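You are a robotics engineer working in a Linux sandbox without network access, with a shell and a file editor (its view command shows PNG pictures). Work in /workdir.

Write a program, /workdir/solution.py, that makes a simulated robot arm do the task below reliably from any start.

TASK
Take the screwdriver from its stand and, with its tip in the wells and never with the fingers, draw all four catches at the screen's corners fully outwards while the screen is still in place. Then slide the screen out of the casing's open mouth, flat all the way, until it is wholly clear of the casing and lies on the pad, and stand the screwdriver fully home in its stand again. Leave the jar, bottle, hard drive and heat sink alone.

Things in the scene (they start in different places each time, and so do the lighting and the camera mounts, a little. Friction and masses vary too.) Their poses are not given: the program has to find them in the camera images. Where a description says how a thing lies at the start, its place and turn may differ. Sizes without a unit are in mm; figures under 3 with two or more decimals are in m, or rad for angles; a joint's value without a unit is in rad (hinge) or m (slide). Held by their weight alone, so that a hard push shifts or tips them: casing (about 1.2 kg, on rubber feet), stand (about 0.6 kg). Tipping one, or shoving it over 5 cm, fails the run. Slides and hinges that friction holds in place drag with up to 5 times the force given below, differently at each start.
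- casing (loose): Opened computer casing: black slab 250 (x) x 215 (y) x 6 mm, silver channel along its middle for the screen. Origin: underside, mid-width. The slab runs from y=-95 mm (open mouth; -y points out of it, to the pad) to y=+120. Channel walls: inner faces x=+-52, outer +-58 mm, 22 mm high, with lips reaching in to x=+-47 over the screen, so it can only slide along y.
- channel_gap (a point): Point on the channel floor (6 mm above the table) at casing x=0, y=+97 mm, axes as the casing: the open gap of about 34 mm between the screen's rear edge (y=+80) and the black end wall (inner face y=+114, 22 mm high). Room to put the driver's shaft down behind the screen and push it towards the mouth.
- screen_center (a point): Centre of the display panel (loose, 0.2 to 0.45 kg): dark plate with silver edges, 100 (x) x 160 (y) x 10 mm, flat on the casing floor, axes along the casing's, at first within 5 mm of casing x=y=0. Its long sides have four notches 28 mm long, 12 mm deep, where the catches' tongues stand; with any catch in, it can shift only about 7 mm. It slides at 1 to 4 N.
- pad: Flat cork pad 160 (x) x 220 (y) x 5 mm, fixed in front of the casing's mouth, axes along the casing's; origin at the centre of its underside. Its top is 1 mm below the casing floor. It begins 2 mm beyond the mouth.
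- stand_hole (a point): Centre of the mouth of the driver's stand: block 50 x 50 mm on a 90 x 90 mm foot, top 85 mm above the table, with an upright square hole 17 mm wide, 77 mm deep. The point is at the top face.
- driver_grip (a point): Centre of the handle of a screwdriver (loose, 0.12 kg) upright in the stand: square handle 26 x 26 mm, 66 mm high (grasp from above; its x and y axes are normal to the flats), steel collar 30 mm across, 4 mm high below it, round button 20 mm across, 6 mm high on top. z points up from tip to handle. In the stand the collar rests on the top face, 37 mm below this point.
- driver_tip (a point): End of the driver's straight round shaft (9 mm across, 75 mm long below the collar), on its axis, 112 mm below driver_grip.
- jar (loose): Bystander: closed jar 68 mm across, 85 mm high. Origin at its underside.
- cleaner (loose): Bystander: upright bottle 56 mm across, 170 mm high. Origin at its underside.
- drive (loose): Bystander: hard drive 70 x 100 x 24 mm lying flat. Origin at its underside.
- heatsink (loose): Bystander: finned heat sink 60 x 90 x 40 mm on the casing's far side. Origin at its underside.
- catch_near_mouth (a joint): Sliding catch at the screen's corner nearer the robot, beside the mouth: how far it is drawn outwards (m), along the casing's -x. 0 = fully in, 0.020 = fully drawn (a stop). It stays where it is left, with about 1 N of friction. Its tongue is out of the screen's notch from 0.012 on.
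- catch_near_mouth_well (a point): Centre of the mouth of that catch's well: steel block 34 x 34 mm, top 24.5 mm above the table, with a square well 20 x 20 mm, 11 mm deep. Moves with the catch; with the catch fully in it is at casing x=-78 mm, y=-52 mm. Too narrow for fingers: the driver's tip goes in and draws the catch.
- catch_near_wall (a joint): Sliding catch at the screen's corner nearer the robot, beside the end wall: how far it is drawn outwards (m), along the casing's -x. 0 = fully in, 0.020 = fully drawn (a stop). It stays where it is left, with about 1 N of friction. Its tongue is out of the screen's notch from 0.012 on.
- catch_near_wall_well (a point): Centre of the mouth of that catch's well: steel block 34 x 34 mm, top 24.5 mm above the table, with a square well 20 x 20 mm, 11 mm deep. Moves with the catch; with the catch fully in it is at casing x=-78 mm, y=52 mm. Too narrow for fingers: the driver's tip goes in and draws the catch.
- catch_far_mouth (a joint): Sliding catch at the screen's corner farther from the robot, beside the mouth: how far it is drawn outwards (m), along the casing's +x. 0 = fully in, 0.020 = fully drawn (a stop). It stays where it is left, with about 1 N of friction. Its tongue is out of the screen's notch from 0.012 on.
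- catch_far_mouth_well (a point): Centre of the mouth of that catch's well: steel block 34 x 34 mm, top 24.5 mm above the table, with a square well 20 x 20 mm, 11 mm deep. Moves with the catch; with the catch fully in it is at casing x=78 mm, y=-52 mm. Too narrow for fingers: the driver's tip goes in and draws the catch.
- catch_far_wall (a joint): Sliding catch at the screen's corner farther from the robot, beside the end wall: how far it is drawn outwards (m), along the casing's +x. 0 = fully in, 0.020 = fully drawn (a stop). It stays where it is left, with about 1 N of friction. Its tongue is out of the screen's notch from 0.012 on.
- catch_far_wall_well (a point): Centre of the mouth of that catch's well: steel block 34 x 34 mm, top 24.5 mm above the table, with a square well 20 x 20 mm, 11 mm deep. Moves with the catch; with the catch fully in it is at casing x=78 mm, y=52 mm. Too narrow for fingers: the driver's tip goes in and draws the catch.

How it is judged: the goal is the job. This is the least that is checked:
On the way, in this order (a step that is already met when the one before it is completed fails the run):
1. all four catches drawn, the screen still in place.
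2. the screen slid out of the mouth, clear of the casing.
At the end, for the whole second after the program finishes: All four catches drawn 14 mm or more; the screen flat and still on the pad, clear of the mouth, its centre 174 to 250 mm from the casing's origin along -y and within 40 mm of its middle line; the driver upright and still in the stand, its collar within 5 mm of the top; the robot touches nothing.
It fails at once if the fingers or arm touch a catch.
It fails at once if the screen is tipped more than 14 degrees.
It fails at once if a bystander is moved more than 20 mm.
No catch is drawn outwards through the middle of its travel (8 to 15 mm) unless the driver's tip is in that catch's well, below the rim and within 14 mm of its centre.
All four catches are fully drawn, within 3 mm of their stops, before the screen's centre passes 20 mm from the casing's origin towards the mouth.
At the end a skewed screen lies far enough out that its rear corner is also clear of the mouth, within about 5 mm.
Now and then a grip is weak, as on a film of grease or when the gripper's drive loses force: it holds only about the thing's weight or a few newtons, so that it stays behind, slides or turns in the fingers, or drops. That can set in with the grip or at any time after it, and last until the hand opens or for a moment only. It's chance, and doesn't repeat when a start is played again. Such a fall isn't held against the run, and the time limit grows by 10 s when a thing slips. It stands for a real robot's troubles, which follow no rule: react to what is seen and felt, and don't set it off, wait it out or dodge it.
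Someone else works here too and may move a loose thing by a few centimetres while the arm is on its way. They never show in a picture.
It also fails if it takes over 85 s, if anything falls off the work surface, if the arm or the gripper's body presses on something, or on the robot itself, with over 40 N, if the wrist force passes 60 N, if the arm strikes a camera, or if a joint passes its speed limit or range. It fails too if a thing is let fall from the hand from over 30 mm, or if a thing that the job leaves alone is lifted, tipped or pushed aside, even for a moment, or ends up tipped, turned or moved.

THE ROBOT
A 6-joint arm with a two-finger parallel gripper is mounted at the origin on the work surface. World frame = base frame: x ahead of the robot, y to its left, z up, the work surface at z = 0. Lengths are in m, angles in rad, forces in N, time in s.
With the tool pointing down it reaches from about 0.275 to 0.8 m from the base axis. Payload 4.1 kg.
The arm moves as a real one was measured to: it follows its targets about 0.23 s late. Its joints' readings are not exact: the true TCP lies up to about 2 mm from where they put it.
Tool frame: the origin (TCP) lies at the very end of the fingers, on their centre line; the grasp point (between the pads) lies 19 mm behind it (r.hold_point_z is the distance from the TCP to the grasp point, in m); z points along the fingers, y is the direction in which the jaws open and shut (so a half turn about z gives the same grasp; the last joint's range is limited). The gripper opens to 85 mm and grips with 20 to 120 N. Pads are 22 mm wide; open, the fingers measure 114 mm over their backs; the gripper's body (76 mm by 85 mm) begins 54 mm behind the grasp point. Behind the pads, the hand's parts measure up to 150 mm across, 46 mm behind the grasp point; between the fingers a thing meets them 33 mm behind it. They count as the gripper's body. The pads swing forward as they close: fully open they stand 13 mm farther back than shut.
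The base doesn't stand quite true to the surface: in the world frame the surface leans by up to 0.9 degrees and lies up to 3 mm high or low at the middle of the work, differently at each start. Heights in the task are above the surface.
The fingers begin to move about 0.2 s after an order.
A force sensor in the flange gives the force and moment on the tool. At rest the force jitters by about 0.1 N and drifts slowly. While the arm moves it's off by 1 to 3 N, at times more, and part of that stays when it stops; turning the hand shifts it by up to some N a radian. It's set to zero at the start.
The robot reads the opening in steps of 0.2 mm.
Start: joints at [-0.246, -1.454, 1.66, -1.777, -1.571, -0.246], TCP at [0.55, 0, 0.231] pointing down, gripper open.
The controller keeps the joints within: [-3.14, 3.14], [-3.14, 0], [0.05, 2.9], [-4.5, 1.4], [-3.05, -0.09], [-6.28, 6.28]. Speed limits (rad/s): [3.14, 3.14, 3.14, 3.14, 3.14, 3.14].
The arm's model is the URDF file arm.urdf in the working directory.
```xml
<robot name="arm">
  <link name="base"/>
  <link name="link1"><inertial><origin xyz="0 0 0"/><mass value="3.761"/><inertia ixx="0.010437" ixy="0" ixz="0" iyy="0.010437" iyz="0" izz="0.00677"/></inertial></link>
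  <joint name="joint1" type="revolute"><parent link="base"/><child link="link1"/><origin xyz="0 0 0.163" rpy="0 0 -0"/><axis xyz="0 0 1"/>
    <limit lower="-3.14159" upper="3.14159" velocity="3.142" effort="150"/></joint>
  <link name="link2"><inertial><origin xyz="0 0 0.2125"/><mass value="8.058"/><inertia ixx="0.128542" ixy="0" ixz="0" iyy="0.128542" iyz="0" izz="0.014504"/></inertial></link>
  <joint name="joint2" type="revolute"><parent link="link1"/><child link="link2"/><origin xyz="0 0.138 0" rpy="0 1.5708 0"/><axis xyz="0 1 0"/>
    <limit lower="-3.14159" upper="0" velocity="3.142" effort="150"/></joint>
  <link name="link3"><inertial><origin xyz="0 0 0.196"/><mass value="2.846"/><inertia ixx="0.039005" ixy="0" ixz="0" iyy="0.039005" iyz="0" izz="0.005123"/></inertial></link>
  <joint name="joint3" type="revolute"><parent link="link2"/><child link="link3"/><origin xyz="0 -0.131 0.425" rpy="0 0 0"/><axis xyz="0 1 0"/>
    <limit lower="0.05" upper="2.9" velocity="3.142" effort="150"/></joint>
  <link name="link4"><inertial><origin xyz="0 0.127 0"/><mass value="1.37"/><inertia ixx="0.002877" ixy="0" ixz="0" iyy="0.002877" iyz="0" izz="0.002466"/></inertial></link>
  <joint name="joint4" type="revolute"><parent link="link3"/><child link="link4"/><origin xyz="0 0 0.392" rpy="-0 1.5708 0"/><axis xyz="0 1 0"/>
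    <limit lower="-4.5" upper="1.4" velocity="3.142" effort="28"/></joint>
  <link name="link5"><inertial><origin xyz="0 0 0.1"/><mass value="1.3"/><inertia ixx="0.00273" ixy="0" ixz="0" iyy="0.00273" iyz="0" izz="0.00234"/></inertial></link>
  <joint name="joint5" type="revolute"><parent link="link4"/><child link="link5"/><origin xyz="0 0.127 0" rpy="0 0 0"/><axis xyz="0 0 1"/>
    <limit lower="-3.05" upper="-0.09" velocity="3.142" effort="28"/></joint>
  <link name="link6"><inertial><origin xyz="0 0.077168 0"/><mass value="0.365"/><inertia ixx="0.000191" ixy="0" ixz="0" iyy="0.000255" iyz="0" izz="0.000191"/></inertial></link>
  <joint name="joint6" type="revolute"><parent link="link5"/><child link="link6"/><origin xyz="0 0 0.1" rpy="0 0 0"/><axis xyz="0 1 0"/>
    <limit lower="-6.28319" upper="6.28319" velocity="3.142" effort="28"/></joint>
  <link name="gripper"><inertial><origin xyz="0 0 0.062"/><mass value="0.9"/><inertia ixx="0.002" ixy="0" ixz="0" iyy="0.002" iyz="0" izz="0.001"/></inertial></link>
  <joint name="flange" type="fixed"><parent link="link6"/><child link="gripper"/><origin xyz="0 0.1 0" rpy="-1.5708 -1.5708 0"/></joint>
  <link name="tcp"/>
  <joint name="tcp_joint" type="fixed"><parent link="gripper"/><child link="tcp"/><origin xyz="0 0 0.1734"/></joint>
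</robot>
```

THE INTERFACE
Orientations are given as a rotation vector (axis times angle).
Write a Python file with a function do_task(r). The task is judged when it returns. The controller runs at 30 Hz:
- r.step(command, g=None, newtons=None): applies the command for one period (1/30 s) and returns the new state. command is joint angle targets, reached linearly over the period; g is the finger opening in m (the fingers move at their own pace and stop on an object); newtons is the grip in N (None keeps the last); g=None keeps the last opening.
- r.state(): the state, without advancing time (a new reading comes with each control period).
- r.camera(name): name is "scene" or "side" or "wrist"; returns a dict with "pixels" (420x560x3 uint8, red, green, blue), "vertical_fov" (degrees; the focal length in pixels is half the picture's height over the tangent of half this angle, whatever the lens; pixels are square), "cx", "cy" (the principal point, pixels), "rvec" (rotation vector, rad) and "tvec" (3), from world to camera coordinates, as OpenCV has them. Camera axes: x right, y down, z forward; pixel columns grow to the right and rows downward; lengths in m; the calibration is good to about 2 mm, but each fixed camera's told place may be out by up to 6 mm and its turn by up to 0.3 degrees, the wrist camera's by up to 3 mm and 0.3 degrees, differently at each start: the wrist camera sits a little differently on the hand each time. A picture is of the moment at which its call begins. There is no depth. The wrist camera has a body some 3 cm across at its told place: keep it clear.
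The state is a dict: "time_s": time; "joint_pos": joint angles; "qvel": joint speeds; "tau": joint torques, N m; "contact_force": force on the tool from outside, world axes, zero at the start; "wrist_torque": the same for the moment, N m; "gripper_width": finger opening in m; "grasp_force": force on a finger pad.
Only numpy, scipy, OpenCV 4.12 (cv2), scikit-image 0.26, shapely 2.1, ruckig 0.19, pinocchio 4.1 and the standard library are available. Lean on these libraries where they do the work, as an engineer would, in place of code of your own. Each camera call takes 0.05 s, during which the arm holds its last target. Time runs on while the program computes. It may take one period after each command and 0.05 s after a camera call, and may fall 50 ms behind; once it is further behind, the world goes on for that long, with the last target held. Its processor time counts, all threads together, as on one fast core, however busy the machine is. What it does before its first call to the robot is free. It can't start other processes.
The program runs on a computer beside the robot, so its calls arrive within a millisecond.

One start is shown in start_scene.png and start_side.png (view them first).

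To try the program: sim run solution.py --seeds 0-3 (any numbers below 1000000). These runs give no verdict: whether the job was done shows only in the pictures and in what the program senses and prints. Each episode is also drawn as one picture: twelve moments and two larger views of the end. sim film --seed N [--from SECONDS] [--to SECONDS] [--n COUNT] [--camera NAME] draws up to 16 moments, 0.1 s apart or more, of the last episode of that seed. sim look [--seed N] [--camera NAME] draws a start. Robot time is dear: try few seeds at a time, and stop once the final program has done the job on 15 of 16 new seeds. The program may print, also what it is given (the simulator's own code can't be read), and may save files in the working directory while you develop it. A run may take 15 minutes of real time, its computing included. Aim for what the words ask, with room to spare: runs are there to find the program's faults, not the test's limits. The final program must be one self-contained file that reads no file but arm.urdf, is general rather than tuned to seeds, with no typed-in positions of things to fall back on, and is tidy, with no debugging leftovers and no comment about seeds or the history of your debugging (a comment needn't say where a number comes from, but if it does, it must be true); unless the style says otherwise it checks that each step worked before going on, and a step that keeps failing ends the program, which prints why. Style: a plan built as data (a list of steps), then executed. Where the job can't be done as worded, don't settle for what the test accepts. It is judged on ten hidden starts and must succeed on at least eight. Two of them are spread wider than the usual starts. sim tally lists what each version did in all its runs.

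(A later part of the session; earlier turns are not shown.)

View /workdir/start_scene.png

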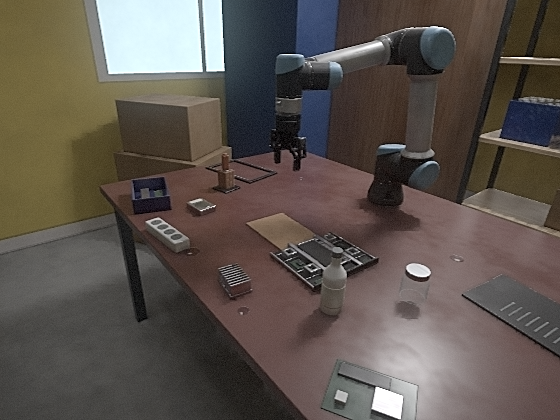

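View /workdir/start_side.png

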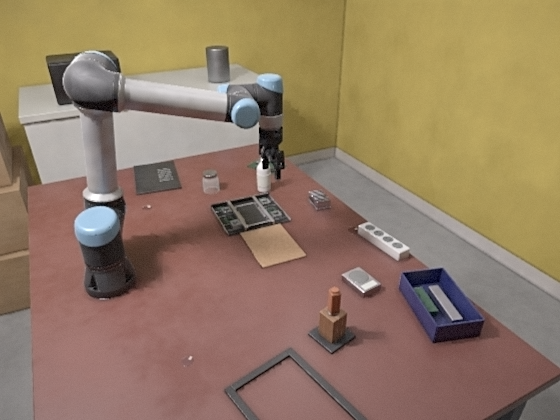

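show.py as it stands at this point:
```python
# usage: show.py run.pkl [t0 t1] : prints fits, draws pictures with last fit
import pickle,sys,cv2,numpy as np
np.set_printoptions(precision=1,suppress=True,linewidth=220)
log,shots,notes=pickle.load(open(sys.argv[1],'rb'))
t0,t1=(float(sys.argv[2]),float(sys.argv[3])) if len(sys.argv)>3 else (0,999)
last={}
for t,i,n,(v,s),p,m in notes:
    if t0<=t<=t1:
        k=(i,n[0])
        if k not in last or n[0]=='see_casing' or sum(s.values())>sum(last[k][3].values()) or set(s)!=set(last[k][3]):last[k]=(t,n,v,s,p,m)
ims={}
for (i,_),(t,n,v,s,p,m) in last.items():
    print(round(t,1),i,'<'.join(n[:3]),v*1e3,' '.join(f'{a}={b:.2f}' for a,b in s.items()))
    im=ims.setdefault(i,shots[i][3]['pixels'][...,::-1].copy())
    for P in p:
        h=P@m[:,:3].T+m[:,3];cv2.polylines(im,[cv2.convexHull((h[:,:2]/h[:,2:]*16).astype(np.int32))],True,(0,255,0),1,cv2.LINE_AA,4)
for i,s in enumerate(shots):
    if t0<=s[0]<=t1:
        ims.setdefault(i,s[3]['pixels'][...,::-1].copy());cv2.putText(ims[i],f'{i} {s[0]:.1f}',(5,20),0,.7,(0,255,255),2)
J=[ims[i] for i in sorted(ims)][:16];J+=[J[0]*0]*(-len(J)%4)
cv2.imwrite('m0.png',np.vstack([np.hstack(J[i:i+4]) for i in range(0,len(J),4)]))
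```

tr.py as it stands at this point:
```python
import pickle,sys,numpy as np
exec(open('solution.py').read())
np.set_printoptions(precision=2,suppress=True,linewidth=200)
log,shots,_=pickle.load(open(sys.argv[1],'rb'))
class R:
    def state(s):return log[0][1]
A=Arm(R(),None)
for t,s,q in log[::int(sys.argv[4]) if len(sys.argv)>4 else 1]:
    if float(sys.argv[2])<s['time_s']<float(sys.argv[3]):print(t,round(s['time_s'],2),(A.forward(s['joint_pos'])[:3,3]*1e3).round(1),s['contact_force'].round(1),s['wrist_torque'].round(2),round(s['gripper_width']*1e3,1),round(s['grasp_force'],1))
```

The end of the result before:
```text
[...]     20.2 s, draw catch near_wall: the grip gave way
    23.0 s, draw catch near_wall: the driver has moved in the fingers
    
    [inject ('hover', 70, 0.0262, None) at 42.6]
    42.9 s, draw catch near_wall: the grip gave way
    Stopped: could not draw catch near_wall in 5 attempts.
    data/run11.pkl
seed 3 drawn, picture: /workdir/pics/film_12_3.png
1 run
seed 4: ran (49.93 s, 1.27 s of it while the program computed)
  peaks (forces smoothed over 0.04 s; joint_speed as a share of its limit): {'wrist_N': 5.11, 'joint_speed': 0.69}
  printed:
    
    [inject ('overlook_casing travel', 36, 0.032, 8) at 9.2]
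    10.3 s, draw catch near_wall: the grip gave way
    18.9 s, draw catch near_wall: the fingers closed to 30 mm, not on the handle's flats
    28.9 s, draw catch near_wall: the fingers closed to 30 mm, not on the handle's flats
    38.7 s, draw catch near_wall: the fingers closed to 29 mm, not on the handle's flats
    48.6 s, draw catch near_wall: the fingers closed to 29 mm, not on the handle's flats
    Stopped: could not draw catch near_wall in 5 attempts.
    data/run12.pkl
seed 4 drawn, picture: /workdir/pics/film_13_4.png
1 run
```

```bash
cd /workdir; python show.py data/run12.pkl 10 22; cp m0.png m1.png; python tr.py data/run12.pkl 17.5 19 2; python show.py data/run11.pkl 13 43; python tr.py data/run11.pkl 14.5 23.2 3
```

View /workdir/m0.png

View /workdir/m1.png

```text
14.1 10 find_fallen<pick_up<hold_driver [ 623.9   32.    16.4 4984.7   16.1  468.9] handle=0.46 button=0.45 collar=0.66 shaft=0.40
pick_up 17.55 [621.5  40.5  42.3] [ 4.5 -0.2 -1.1] [-0.9  -0.39 -0.05] 41.9 0.0
pick_up 17.62 [621.5  40.5  40.3] [ 4.6 -0.6 -0.8] [-0.89 -0.39 -0.04] 41.9 0.0
pick_up 17.68 [621.5  40.5  38.3] [ 4.8 -0.3 -0.9] [-0.9  -0.4  -0.03] 41.9 0.0
pick_up 17.75 [621.5  40.5  36.3] [ 4.8 -0.7 -0.9] [-0.91 -0.38 -0.03] 41.9 0.0
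pick_up 17.82 [621.5  40.5  34.3] [ 4.5 -0.6 -0.8] [-0.89 -0.39 -0.04] 41.9 0.0
pick_up 17.88 [621.5  40.5  32.3] [ 4.2 -0.2 -1. ] [-0.9  -0.38 -0.03] 41.9 0.0
pick_up 17.95 [621.5  40.5  30.3] [ 4.5 -0.3 -0.9] [-0.9  -0.38 -0.03] 41.9 0.0
pick_up 18.02 [621.5  40.5  28.3] [ 4.6 -0.2 -1.1] [-0.92 -0.39 -0.05] 41.9 0.0
pick_up 18.08 [621.5  40.5  26.5] [ 4.7 -0.7 -1.1] [-0.92 -0.4  -0.04] 41.9 0.0
move 18.15 [621.4  40.5  25.4] [ 4.7 -0.5 -0.9] [-0.92 -0.38 -0.04] 41.9 0.0
close_on 18.22 [621.5  40.5  25.1] [ 4.7 -0.9 -1.2] [-0.93 -0.38 -0.05] 41.9 0.0
close_on 18.28 [621.5  40.5  25. ] [ 4.7 -0.6 -1.3] [-0.93 -0.39 -0.04] 41.9 0.0
close_on 18.35 [621.5  40.5  24.9] [ 4.6 -0.8 -1.2] [-0.92 -0.39 -0.05] 41.9 0.0
close_on 18.42 [621.5  40.5  24.9] [ 4.9 -0.7 -1.2] [-0.92 -0.55 -0.14] 38.5 0.5
close_on 18.48 [621.7  40.5  25.1] [ 5.2 -0.5  2. ] [-0.44 -0.38 -0.11] 30.6 78.7
close_on 18.55 [621.7  40.5  25.2] [ 5.2 -0.7  1.5] [-0.53 -0.42 -0.12] 30.5 78.4
close_on 18.62 [621.7  40.5  25.1] [ 5.2 -0.8  1.4] [-0.53 -0.41 -0.12] 30.5 78.4
close_on 18.68 [621.7  40.5  25.1] [ 5.2 -0.7  1.4] [-0.53 -0.42 -0.12] 30.5 78.4
close_on 18.75 [621.7  40.5  25.2] [ 5.  -0.8  1.5] [-0.53 -0.42 -0.12] 30.5 78.4
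close_on 18.82 [621.6  40.5  25. ] [ 4.3 -0.4 -1. ] [-0.92 -0.38 -0.04] 38.8 0.0
close_on 18.88 [621.5  40.5  24.9] [ 4.2 -0.5 -1. ] [-0.92 -0.38 -0.04] 41.9 0.0
close_on 18.95 [621.5  40.5  24.9] [ 4.4 -0.7 -1. ] [-0.92 -0.4  -0.05] 41.9 0.0
14.9 10 fit_grip<search_grip<measure_grip [-3.8  1.7  5.9 12.3 53.3] handle=0.44 button=0.58 collar=0.73 shaft=0.76
16.5 11 fit_grip<search_grip<measure_grip [-2.   1.3  3.4 13.6 27.5] handle=0.44 button=0.56 collar=0.70 shaft=0.75
17.2 12 fit_grip<search_grip<measure_grip [ 1.5  1.6  5.4 10.5  1.9] handle=0.51 button=0.97 collar=0.58 shaft=0.80
17.5 13 fit_grip<search_grip<measure_grip [ 1.9  1.4  4.7  9.8 -3.9] handle=0.61 button=0.96 collar=0.46 shaft=0.81
19.1 14 fit_grip<search_grip<measure_grip [ 0.7  1.8 -3.2 16.5 19. ] handle=0.41 button=0.65 collar=0.44 shaft=0.64
19.8 15 fit_grip<search_grip<measure_grip [  4.3   1.5  -3.9  12.9 -16.7] handle=0.45 button=0.86 collar=0.61 shaft=0.69
20.2 16 fit_grip<search_grip<measure_grip [ 3.6  1.6 -3.  11.2 -8.4] handle=0.45 button=0.84 collar=0.43 shaft=0.69
21.4 17 fit_grip<search_grip<measure_grip [  2.5   2.5  -5.9  15.4 -11.6] handle=0.42 button=0.35 collar=0.65 shaft=0.83
22.1 18 fit_grip<search_grip<measure_grip [  7.2   2.2  -5.8  19.6 -38.2] handle=0.45 button=0.95 collar=0.50 shaft=0.80
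23.0 19 fit_grip<search_grip<look [ 4.5  2.8 -1.7 30.2  6.4] handle=0.36 button=0.72 collar=0.60 shaft=0.56
23.0 20 fit_grip<search_grip<measure_grip [  8.7   1.7  -8.1  14.5 -51.6] handle=0.38 button=0.67 collar=0.70 shaft=0.43
25.4 21 fit_grip<search_grip<measure_grip [  9.3   1.4  -8.9   9.  -65.7] handle=0.50 button=0.85 collar=0.71 shaft=0.80
26.1 22 fit_grip<search_grip<measure_grip [ 11.    1.4  -8.1   8.6 -77.8] handle=0.61 button=0.89 collar=0.61 shaft=0.70
26.9 23 fit_grip<look<regrip [ 11.8   1.4  -9.2   6.1 -87.7] handle=0.54 button=1.00 collar=0.48 shaft=0.47
29.6 24 fit_grip<search_grip<look [  9.4   1.9  -6.   10.5 -73.5] handle=0.35 button=0.44 collar=0.78 shaft=0.80
29.6 24 see_stand<enter_stand<put_in_stand [ 515.3 -324.6   -6.7    9.9   -8.4   23.4    0.     0.     0. ] hole=0.88 block shading=1.00 block=0.89 foot=1.00
30.8 25 fit_grip<look<look_in_any_grip [ 11.7   1.8  -9.2  11.8 -85.6] handle=0.54 button=0.49 collar=0.51 shaft=0.80
30.8 25 see_stand<enter_stand<put_in_stand [ 515.1 -325.    -7.1    9.9   -8.8   22.5    0.     0.     0. ] hole=0.93 block shading=0.97 block=0.85 foot=1.00
36.7 26 see_stand<take_from_stand<hold_driver [ 514.8 -324.7   -8.2    9.5   -7.1   22.8    0.7   -0.1 1462.2] button=0.68 handle=0.51 block shading=0.94 block=0.92 foot=1.00
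37.6 27 see_stand<take_from_stand<hold_driver [ 514.7 -325.1   -7.5    9.9   -7.9   22.3    0.7   -0.2 1442.2] button=0.58 handle=0.53 block shading=0.85 block=0.96 foot=0.99
39.4 28 fit_grip<take_from_stand<hold_driver [ 0.3  1.  -0.6 -0.4 -4.2] handle=0.52 button=0.50 collar=0.42 shaft=0.00
40.2 29 fit_grip<look<take_from_stand [-0.3  1.1  0.3  2.4  7.6] handle=0.43 button=0.50 collar=0.63 shaft=0.33
move 14.55 [514.2 208.1 115. ] [-3.1 -0.7  5.1] [-0.14  0.55  0.01] 25.2 79.4
move 14.65 [513.9 208.  116. ] [-1.7 -0.5 -1.9] [-0.02  0.05  0.01] 25.2 78.5
move 14.75 [514.  208.  118.3] [-1.7  0.2 -1.5] [-0.03  0.03  0.01] 25.2 78.5
settle 14.85 [514.  208.  119.1] [-1.9 -0.3 -1.6] [-0.04  0.04  0.02] 25.9 6.9
settle 14.95 [514.  208.  119.1] [-1.6 -0.2 -1.7] [-0.03  0.04  0.01] 25.9 6.9
regrip 15.21 [514.  208.  118.7] [-1.9 -0.4 -1.7] [-0.04  0.05  0.02] 25.9 6.9
regrip 15.31 [514.2 208.5 118.7] [-2.3 -0.8 -1.8] [-0.09  0.08  0.02] 25.9 6.9
regrip 15.41 [515.6 210.5 118.8] [-1.6 -0.4 -1.6] [-0.    0.01  0.02] 25.9 6.9
regrip 15.51 [517.3 212.9 118.9] [-0.9  0.1 -1.7] [ 0.11 -0.06  0.01] 25.9 6.9
move 15.61 [518.  214.  118.9] [-1.7 -0.  -1.6] [ 0.1  -0.05  0.  ] 25.9 6.9
move 15.71 [518.1 214.1 118.9] [-1.4 -0.6 -1.5] [ 0.08 -0.05  0.01] 25.9 6.9
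shift 15.81 [518.1 214.2 118.9] [-1.4 -0.5 -1.3] [ 0.09 -0.06  0.01] 25.9 6.9
shift 15.91 [518.1 214.2 118.8] [-1.2 -0.4 -1.2] [ 0.08 -0.04  0.01] 25.9 6.9
shift 16.01 [518.2 214.2 117.3] [-1.3 -0.5 -1.3] [ 0.07 -0.04  0.01] 25.9 6.9
shift 16.11 [518.1 214.2 114.9] [-2.5 -0.4  1.1] [0.03 0.16 0.02] 25.9 7.4
move 16.21 [518.8 214.3 113.9] [-6.6 -0.2 28.4] [-0.29  2.21 -0.09] 25.9 18.7
move 16.31 [518.9 214.4 114.2] [-5.4 -0.2 18.3] [-0.24  1.59 -0.06] 25.9 15.6
shift 16.41 [518.7 214.3 114.5] [-3.8 -0.5  9.7] [-0.09  0.76 -0.01] 25.9 11.8
hold_driver 16.68 [518.3 214.2 115.2] [-1.9 -0.4 -1.6] [ 0.09 -0.03  0.02] 25.9 6.6
hold_driver 16.77 [518.3 214.2 115.3] [-1.6 -0.3 -1.6] [ 0.08 -0.04  0.01] 25.9 6.6
close_on 16.88 [518.3 214.2 115.3] [-1.7 -0.2 -0.5] [ 0.07 -0.04  0.02] 29.6 0.0
close_on 16.98 [518.3 214.2 115.4] [-1.   0.  -0.8] [ 0.15 -0.25  0.02] 37.9 0.7
close_on 17.07 [518.3 214.2 115.4] [-1.7 -0.3 -0.2] [ 0.08 -0.03  0.02] 29.6 0.0
close_on 17.18 [518.4 214.2 115.6] [-2.3  0.3  1.9] [ 0.1   0.23 -0.01] 25.2 79.0
move 17.44 [518.3 214.2 115.5] [-2.5 -0.1  1.1] [0.03 0.23 0.01] 25.8 29.5
move 17.54 [518.3 214.2 115.5] [-2.3 -0.1  0.6] [0.02 0.21 0.  ] 25.8 28.9
regrip 17.77 [518.3 214.2 115.5] [-2.1  0.1  0.5] [0.04 0.17 0.02] 25.8 28.8
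regrip 17.87 [518.3 213.7 115.5] [-2.5  0.8  0.4] [0.07 0.15 0.01] 25.8 28.8
regrip 17.97 [518.5 211.5 115.5] [-1.9 -0.1  0.9] [0.08 0.16 0.02] 25.8 28.8
regrip 18.07 [518.9 209.  115.5] [-2.1 -0.9  0.6] [-0.03  0.13  0.01] 25.8 28.8
move 18.17 [519.  208.1 115.5] [-1.5 -0.3  0.3] [-0.01  0.11  0.  ] 25.8 28.8
pressing 18.27 [519.  208.  115.5] [-1.6 -0.3  0.3] [-0.09  0.1   0.02] 25.8 28.8
shift 18.37 [519.  208.  115.5] [-1.7 -0.4  0.5] [-0.1   0.11  0.01] 25.8 28.8
shift 18.47 [519.1 208.  115.1] [-2.5 -0.3  3. ] [-0.07  0.42  0.02] 25.8 29.0
shift 18.57 [519.1 208.  113.2] [-2.4 -0.2  3.1] [-0.06  0.47  0.02] 25.8 28.9
shift 18.67 [519.  208.  110.8] [-3.1  0.2  2.9] [-0.05  0.53  0.03] 25.8 28.8
shift 18.77 [519.  208.  108.3] [-3.4 -0.   3. ] [-0.07  0.57  0.03] 25.8 28.8
move 18.87 [518.9 208.  106.7] [-3.1 -0.3  2.9] [-0.08  0.58  0.02] 25.8 28.8
shift 18.97 [518.9 208.  106.4] [-3.2 -0.   3. ] [-0.08  0.65  0.02] 25.8 28.8
shift 19.07 [518.9 208.  106.6] [-2.2 -0.2 -1.1] [-0.04  0.31  0.01] 25.8 28.4
hold_driver 19.32 [518.9 208.  107.1] [-2.  -0.2 -1.3] [-0.04  0.19  0.02] 25.8 28.3
close_on 19.43 [518.9 208.  107.1] [-2.2 -0.2 -1.1] [-0.04  0.18  0.03] 25.8 28.3
close_on 19.52 [519.  208.  107.2] [-1.4 -0.3 -0.2] [-0.04 -0.04  0.01] 37.6 0.0
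close_on 19.62 [519.  208.  107.2] [-1.2 -0.1 -0.3] [ 0.   -0.07  0.  ] 34.5 0.0
close_on 19.73 [519.  208.1 107.3] [-2.5  0.2  2.5] [0.08 0.4  0.02] 25.1 78.5
move 20.0 [519.  208.1 107.3] [-2.9  0.1  2.8] [-0.    0.44  0.01] 25.1 78.7
move 20.1 [518.8 208.  107.7] [-2.  -0.5 -2.6] [-0.05  0.15  0.02] 25.8 24.0
move 20.2 [519.1 208.  109.4] [-1.4 -0.2 -1.1] [-0.03 -0.08  0.01] 25.8 20.7
regrip 20.48 [518.8 208.  107.6] [-2.2 -0.2 -1.5] [-0.05  0.16  0.01] 25.8 20.5
regrip 20.57 [518.7 208.  107.6] [-2.1 -0.3 -1.8] [-0.05  0.12  0.01] 25.8 20.5
regrip 20.68 [518.8 207.7 108.4] [-2.2 -0.2 -1.3] [-0.06  0.11  0.02] 25.8 20.5
pressing 20.77 [518.8 207.6 109. ] [-1.8 -0.3 -1.4] [-0.04 -0.05  0.01] 25.8 20.6
shift 20.88 [518.8 207.6 109. ] [-1.5 -0.1 -1.3] [-0.05 -0.06 -0.  ] 25.8 20.6
shift 20.98 [518.9 207.6 108.1] [-2.3 -0.  -0.9] [-0.07  0.27  0.01] 25.8 20.5
shift 21.07 [518.9 207.6 106. ] [-3.2 -0.3  2.2] [-0.05  0.54  0.03] 25.8 20.9
move 21.18 [518.8 207.6 103.8] [-2.9 -0.6  1.8] [-0.08  0.51  0.02] 25.8 20.6
move 21.27 [518.8 207.6 102.9] [-3.1 -0.5  2. ] [-0.07  0.56  0.03] 25.8 20.6
shift 21.38 [518.8 207.6 102.8] [-3.2 -0.7  2.1] [-0.06  0.58  0.03] 25.8 20.6
hold_driver 21.65 [518.7 207.6 103.5] [-2.5 -0.6 -1.5] [-0.06  0.25  0.02] 25.8 20.2
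hold_driver 21.75 [518.7 207.6 103.5] [-2.4 -0.3 -1.1] [-0.06  0.25  0.01] 25.8 20.2
close_on 21.85 [518.8 207.6 103.5] [-1.3 -0.4  0.2] [-0.04 -0.03  0.01] 29.2 0.0
close_on 21.95 [518.9 207.6 103.6] [-1.5 -0.3  0.1] [-0.04 -0.05 -0.  ] 37.9 0.0
close_on 22.05 [518.9 207.6 103.7] [-1.5 -0.3 -0.3] [-0.03 -0.04  0.01] 29.6 0.0
close_on 22.15 [518.9 207.6 103.8] [-2.5 -0.3  2.6] [0.04 0.36 0.02] 25.2 77.4
move 22.43 [518.9 207.6 103.8] [-2.5 -0.2  2.1] [0.03 0.3  0.02] 25.2 77.4
move 22.53 [518.7 207.6 105.1] [-1.1 -0.7 -2.4] [-0.05 -0.05  0.01] 25.2 77.7
move 22.63 [518.7 207.5 111.6] [-1.3 -0.2 -1.6] [-0.05 -0.05 -0.  ] 25.2 77.7
move 22.73 [518.9 207.6 120.8] [-1.2  0.1 -1.1] [-0.05 -0.05  0.01] 25.2 77.7
move 22.83 [519.  207.6 128.1] [-1.4 -0.3 -1.2] [-0.04 -0.06  0.02] 25.2 77.7
move 22.93 [519.  207.6 130.4] [-1.1 -0.4 -1.6] [-0.05 -0.05  0.01] 25.2 77.7
```

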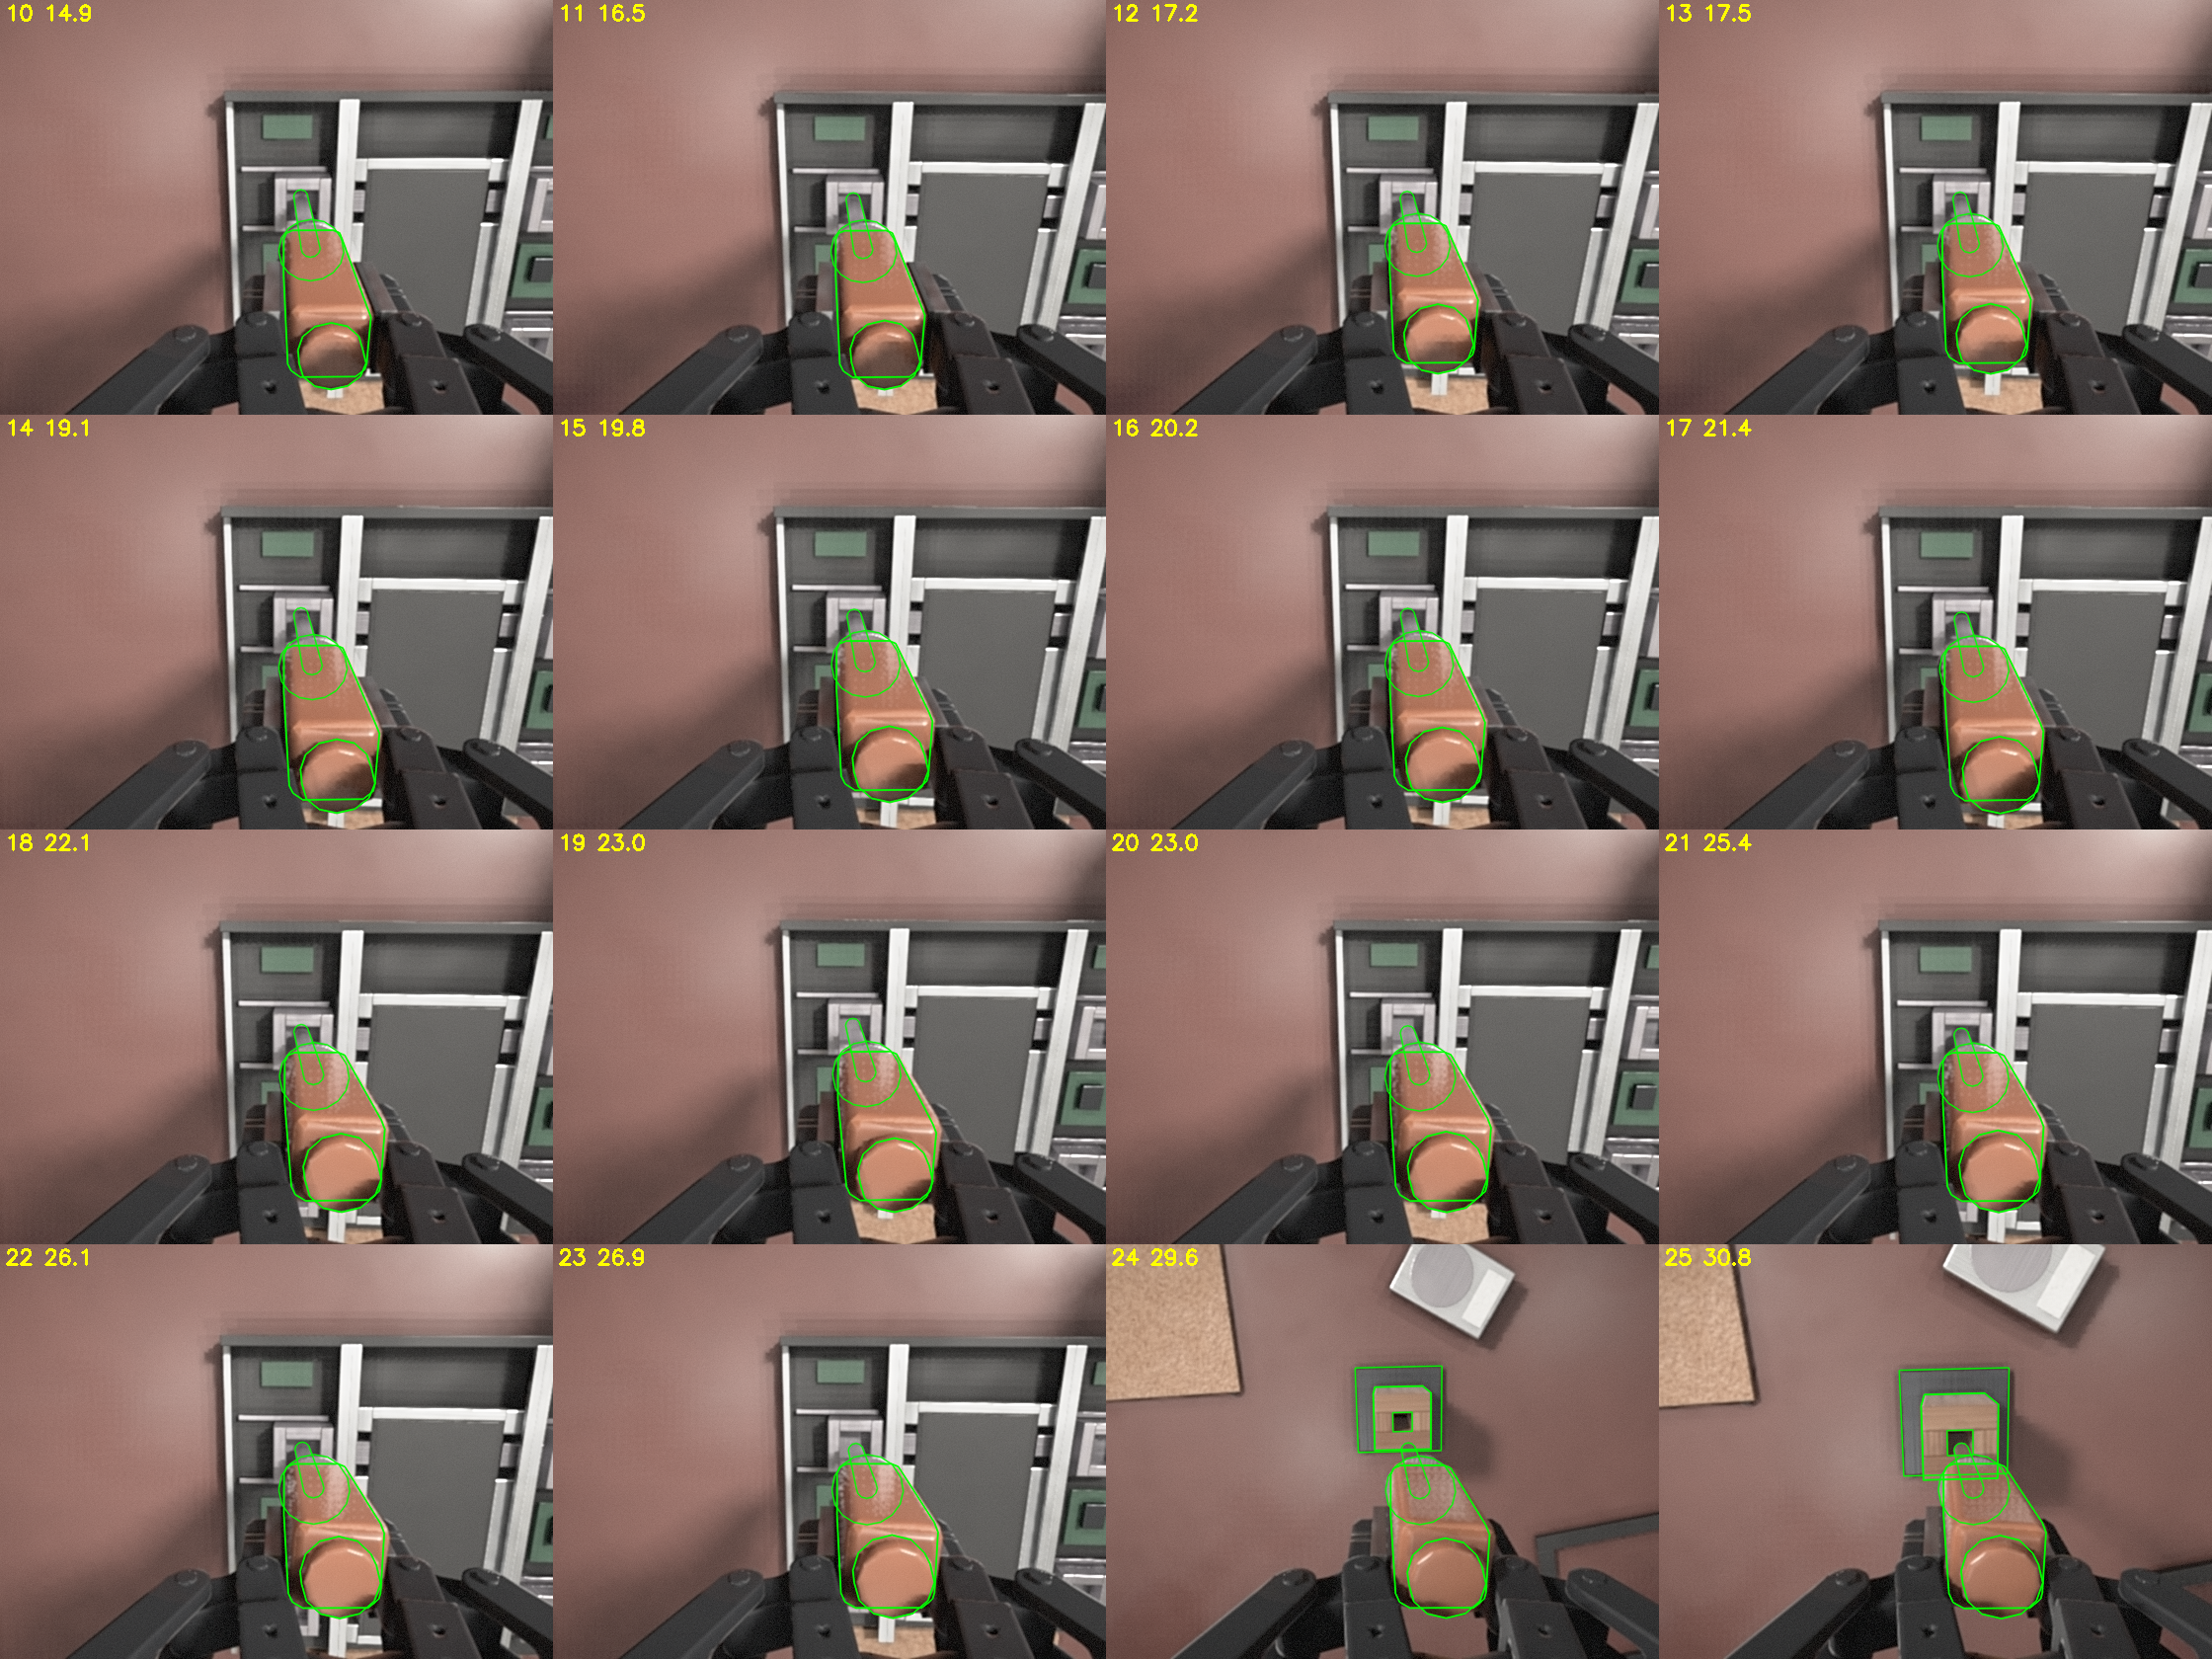

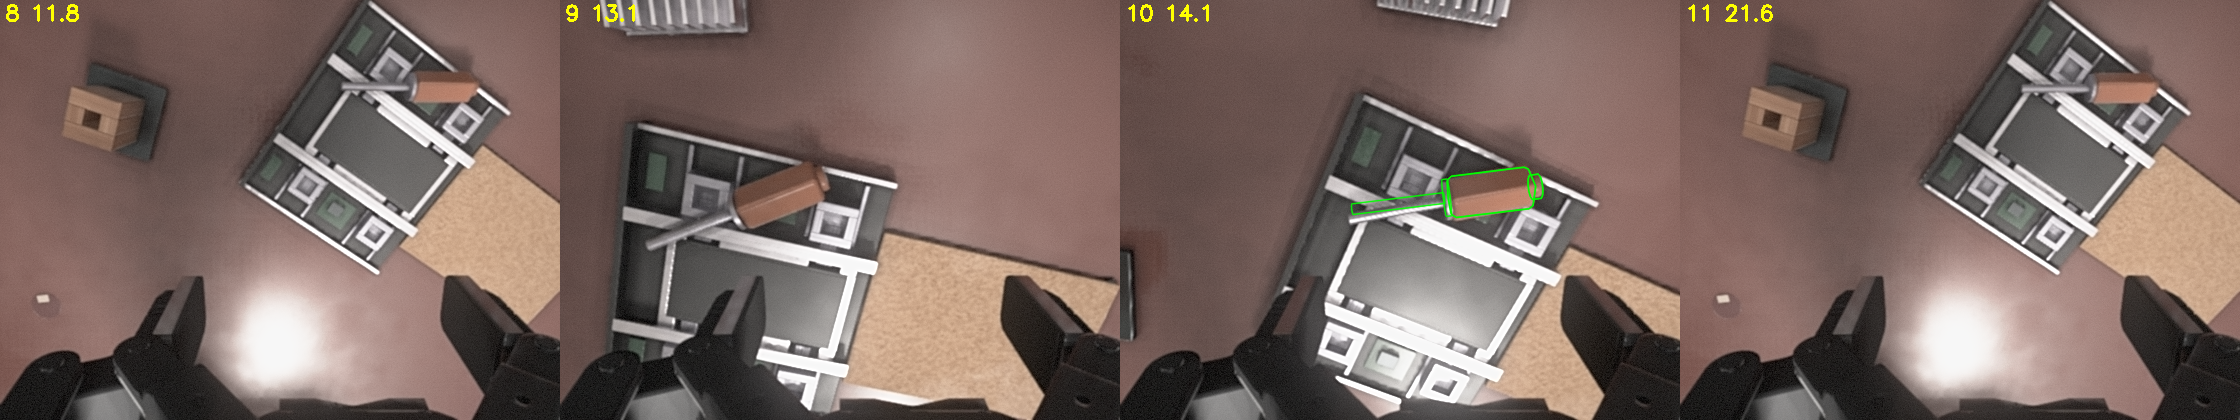

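```bash
cd /workdir; cat > t5.py <<'E'
import pickle,sys,time
exec(open('solution.py').read())
np.set_printoptions(precision=1,suppress=True,linewidth=200)
class R:
    hold_point_z=.0187
    def state(s):return s.s
    def camera(s,n):return s.k
def cases(f):
    log,shots,notes=pickle.load(open(f,'rb'));mount=[v[0][13:] for t,i,n,v,p,m in notes if n[0]=='calibrate'][-1]
    return mount,[shots[i] for i in sorted({i for t,i,n,v,p,m in notes if n[0]=='fit_grip'})]
def view_of(J,pads,knuck=True):
    view = View(J.robot.k);view.correct(J.mount);half=12.6;back=1
    for s in (-1,1):
        if pads:view.hide(apply(J.arm.pose, box((-11, 11), (s * half, s * (half + 8)), (-38 - back, -back))))
        if knuck:view.hide(apply(J.arm.pose, box((-19, 19), (s * (half + 1), s * 70), (-75, -36 - back))))
    return view
base=driver_parts
TOPF=rounded_box((13,13,33),4);TOPF=TOPF[TOPF[:,2]>.03]+HANDLE_CENTRE*UP
variants={'base':base,'top':lambda T:[Part('button',apply(T,BUTTON[1::2]),LIGHT,0,True)]+base(T),
 'shaft2':lambda T:base(T)+[Part('shaft',apply(T,SHAFT),LIGHT,0)]}
for name,pads,kn in (('base',1,1),('base',0,1),('base',0,0),('top',0,1),('top',0,0)):
  driver_parts=variants[name];print(name,pads,kn)
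  for f in (8,9,10,11):
    mount,S=cases(f'data/run{f}.pkl');r=R();O=[]
    if f==11:S=S[:5]
    for _,_,r.s,r.k in S:
        J=Job(r);J.mount=mount;J.grip=np.zeros(5);F=J.search_grip(view_of(J,pads,kn));O.append(np.r_[F.values*1e3,F.support['handle']*100])
    O=np.array(O);print('  ',f,np.median(O,0),O.std(0),np.abs(O-np.median(O,0)).max(0))
E
python t5.py
```

```text
base 1 1
   8 [ 0.2 -0.4  0.1 -4.7  0.3 49.1] [ 1.5  0.3  3.6  3.  42.2  7.2] [  3.2   0.6  13.3   5.6 187.2  23.1]
   9 [ 0.1  0.4  0.7 -0.5 -2.5 45.5] [ 2.3  0.4  3.1  8.5 30.6  5.7] [  8.1   1.1  11.   25.1 108.6  15.1]
   10 [  0.4  -0.3   0.5  -4.8 -12.8  51. ] [ 1.7  0.3  1.7  7.1 36.1  4.5] [  4.2   0.7   5.7  20.4 107.2  11.4]
   11 [-0.8  1.   1.9  6.6 12.4 42.6] [ 2.2  0.5  3.   6.6 29.8  4.9] [ 3.5  0.7  4.8 13.4 47.4  9.3]
base 0 1
   8 [-0.2  0.   0.3 -1.3  5.7 63.4] [0.6 0.2 0.9 2.3 8.1 3.6] [ 2.6  0.8  3.1  6.9 32.6  8.5]
   9 [-0.1  0.5  0.9 -0.6 -1.1 58.2] [0.4 0.1 0.6 1.7 4.4 4.1] [1.  0.2 1.4 4.5 8.2 9.4]
   10 [-0.   0.3  1.2  0.2 -8.5 59.5] [ 0.8  0.2  1.3  2.9 24.4  7. ] [  2.6   0.6   5.2   9.4 116.5  28.3]
   11 [-0.3  1.   1.3  6.7  6.7 50.2] [ 1.2  0.5  1.6  7.1 17.9  5.6] [ 1.8  0.8  2.5 12.8 26.7  9.7]
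base 0 0
   8 [-0.2  0.1  0.6 -1.5  7.  67.1] [ 0.6  0.1  2.7  1.3 41.6  4.8] [  2.5   0.2  12.5   4.1 195.   18.2]
   9 [ 0.   0.5  0.7  1.2 -2.4 62.1] [0.5 0.1 0.8 2.9 5.7 3.5] [1.1 0.3 1.8 6.1 9.8 8.7]
   10 [-0.6  0.5  2.1  1.1 -3.6 62.8] [ 0.3  0.1  0.5  4.2 19.2  5.9] [ 0.9  0.3  2.  17.6 85.  18.1]
   11 [-1.7  1.6  3.  13.8 25.9 50.1] [0.1 0.1 0.1 0.8 1.6 4.5] [0.1 0.1 0.4 1.6 3.7 8.5]
top 0 1
   8 [-0.5  0.1  1.1  0.1 10.2 78.7] [ 1.1  0.4  1.4  3.4 15.2  5. ] [ 3.2  1.   4.   8.5 41.8 12.8]
   9 [-0.8  0.5  1.7 -0.2  8.7 71.5] [0.5 0.1 0.7 1.7 5.4 5.5] [ 1.3  0.1  2.   3.1 14.5 13.5]
   10 [-0.4  0.4  1.9  0.5 -4.4 76.2] [ 1.6  0.5  2.3  5.2 19.8  7.5] [ 4.6  1.4  6.6 17.3 58.1 21.8]
   11 [-0.9  1.3  2.1  9.3 15.3 52.4] [0.1 0.  0.1 1.4 2.6 6.8] [ 0.2  0.1  0.2  2.9  5.5 15.6]
top 0 0
   8 [-0.5  0.2  0.9 -0.4 10.7 79.3] [ 0.9  0.3  1.1  2.4 13.1  7. ] [ 2.9  0.8  3.6  6.4 39.6 23.5]
   9 [-0.5  0.5  1.3 -0.2  6.2 71.5] [ 0.6  0.1  1.1  4.2 20.9  5.6] [ 1.6  0.2  3.9 16.5 96.6 12.7]
   10 [-0.7  0.5  2.4  0.8 -1.7 74.3] [ 1.3  0.2  0.9  2.6 29.7  7.7] [  4.3   0.6   2.9   7.9 110.9  17.6]
   11 [-0.9  1.3  2.1 10.8 13.8 56.8] [0.2 0.1 0.2 1.9 2.8 4.6] [0.4 0.3 0.4 4.2 5.5 9.3]
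```

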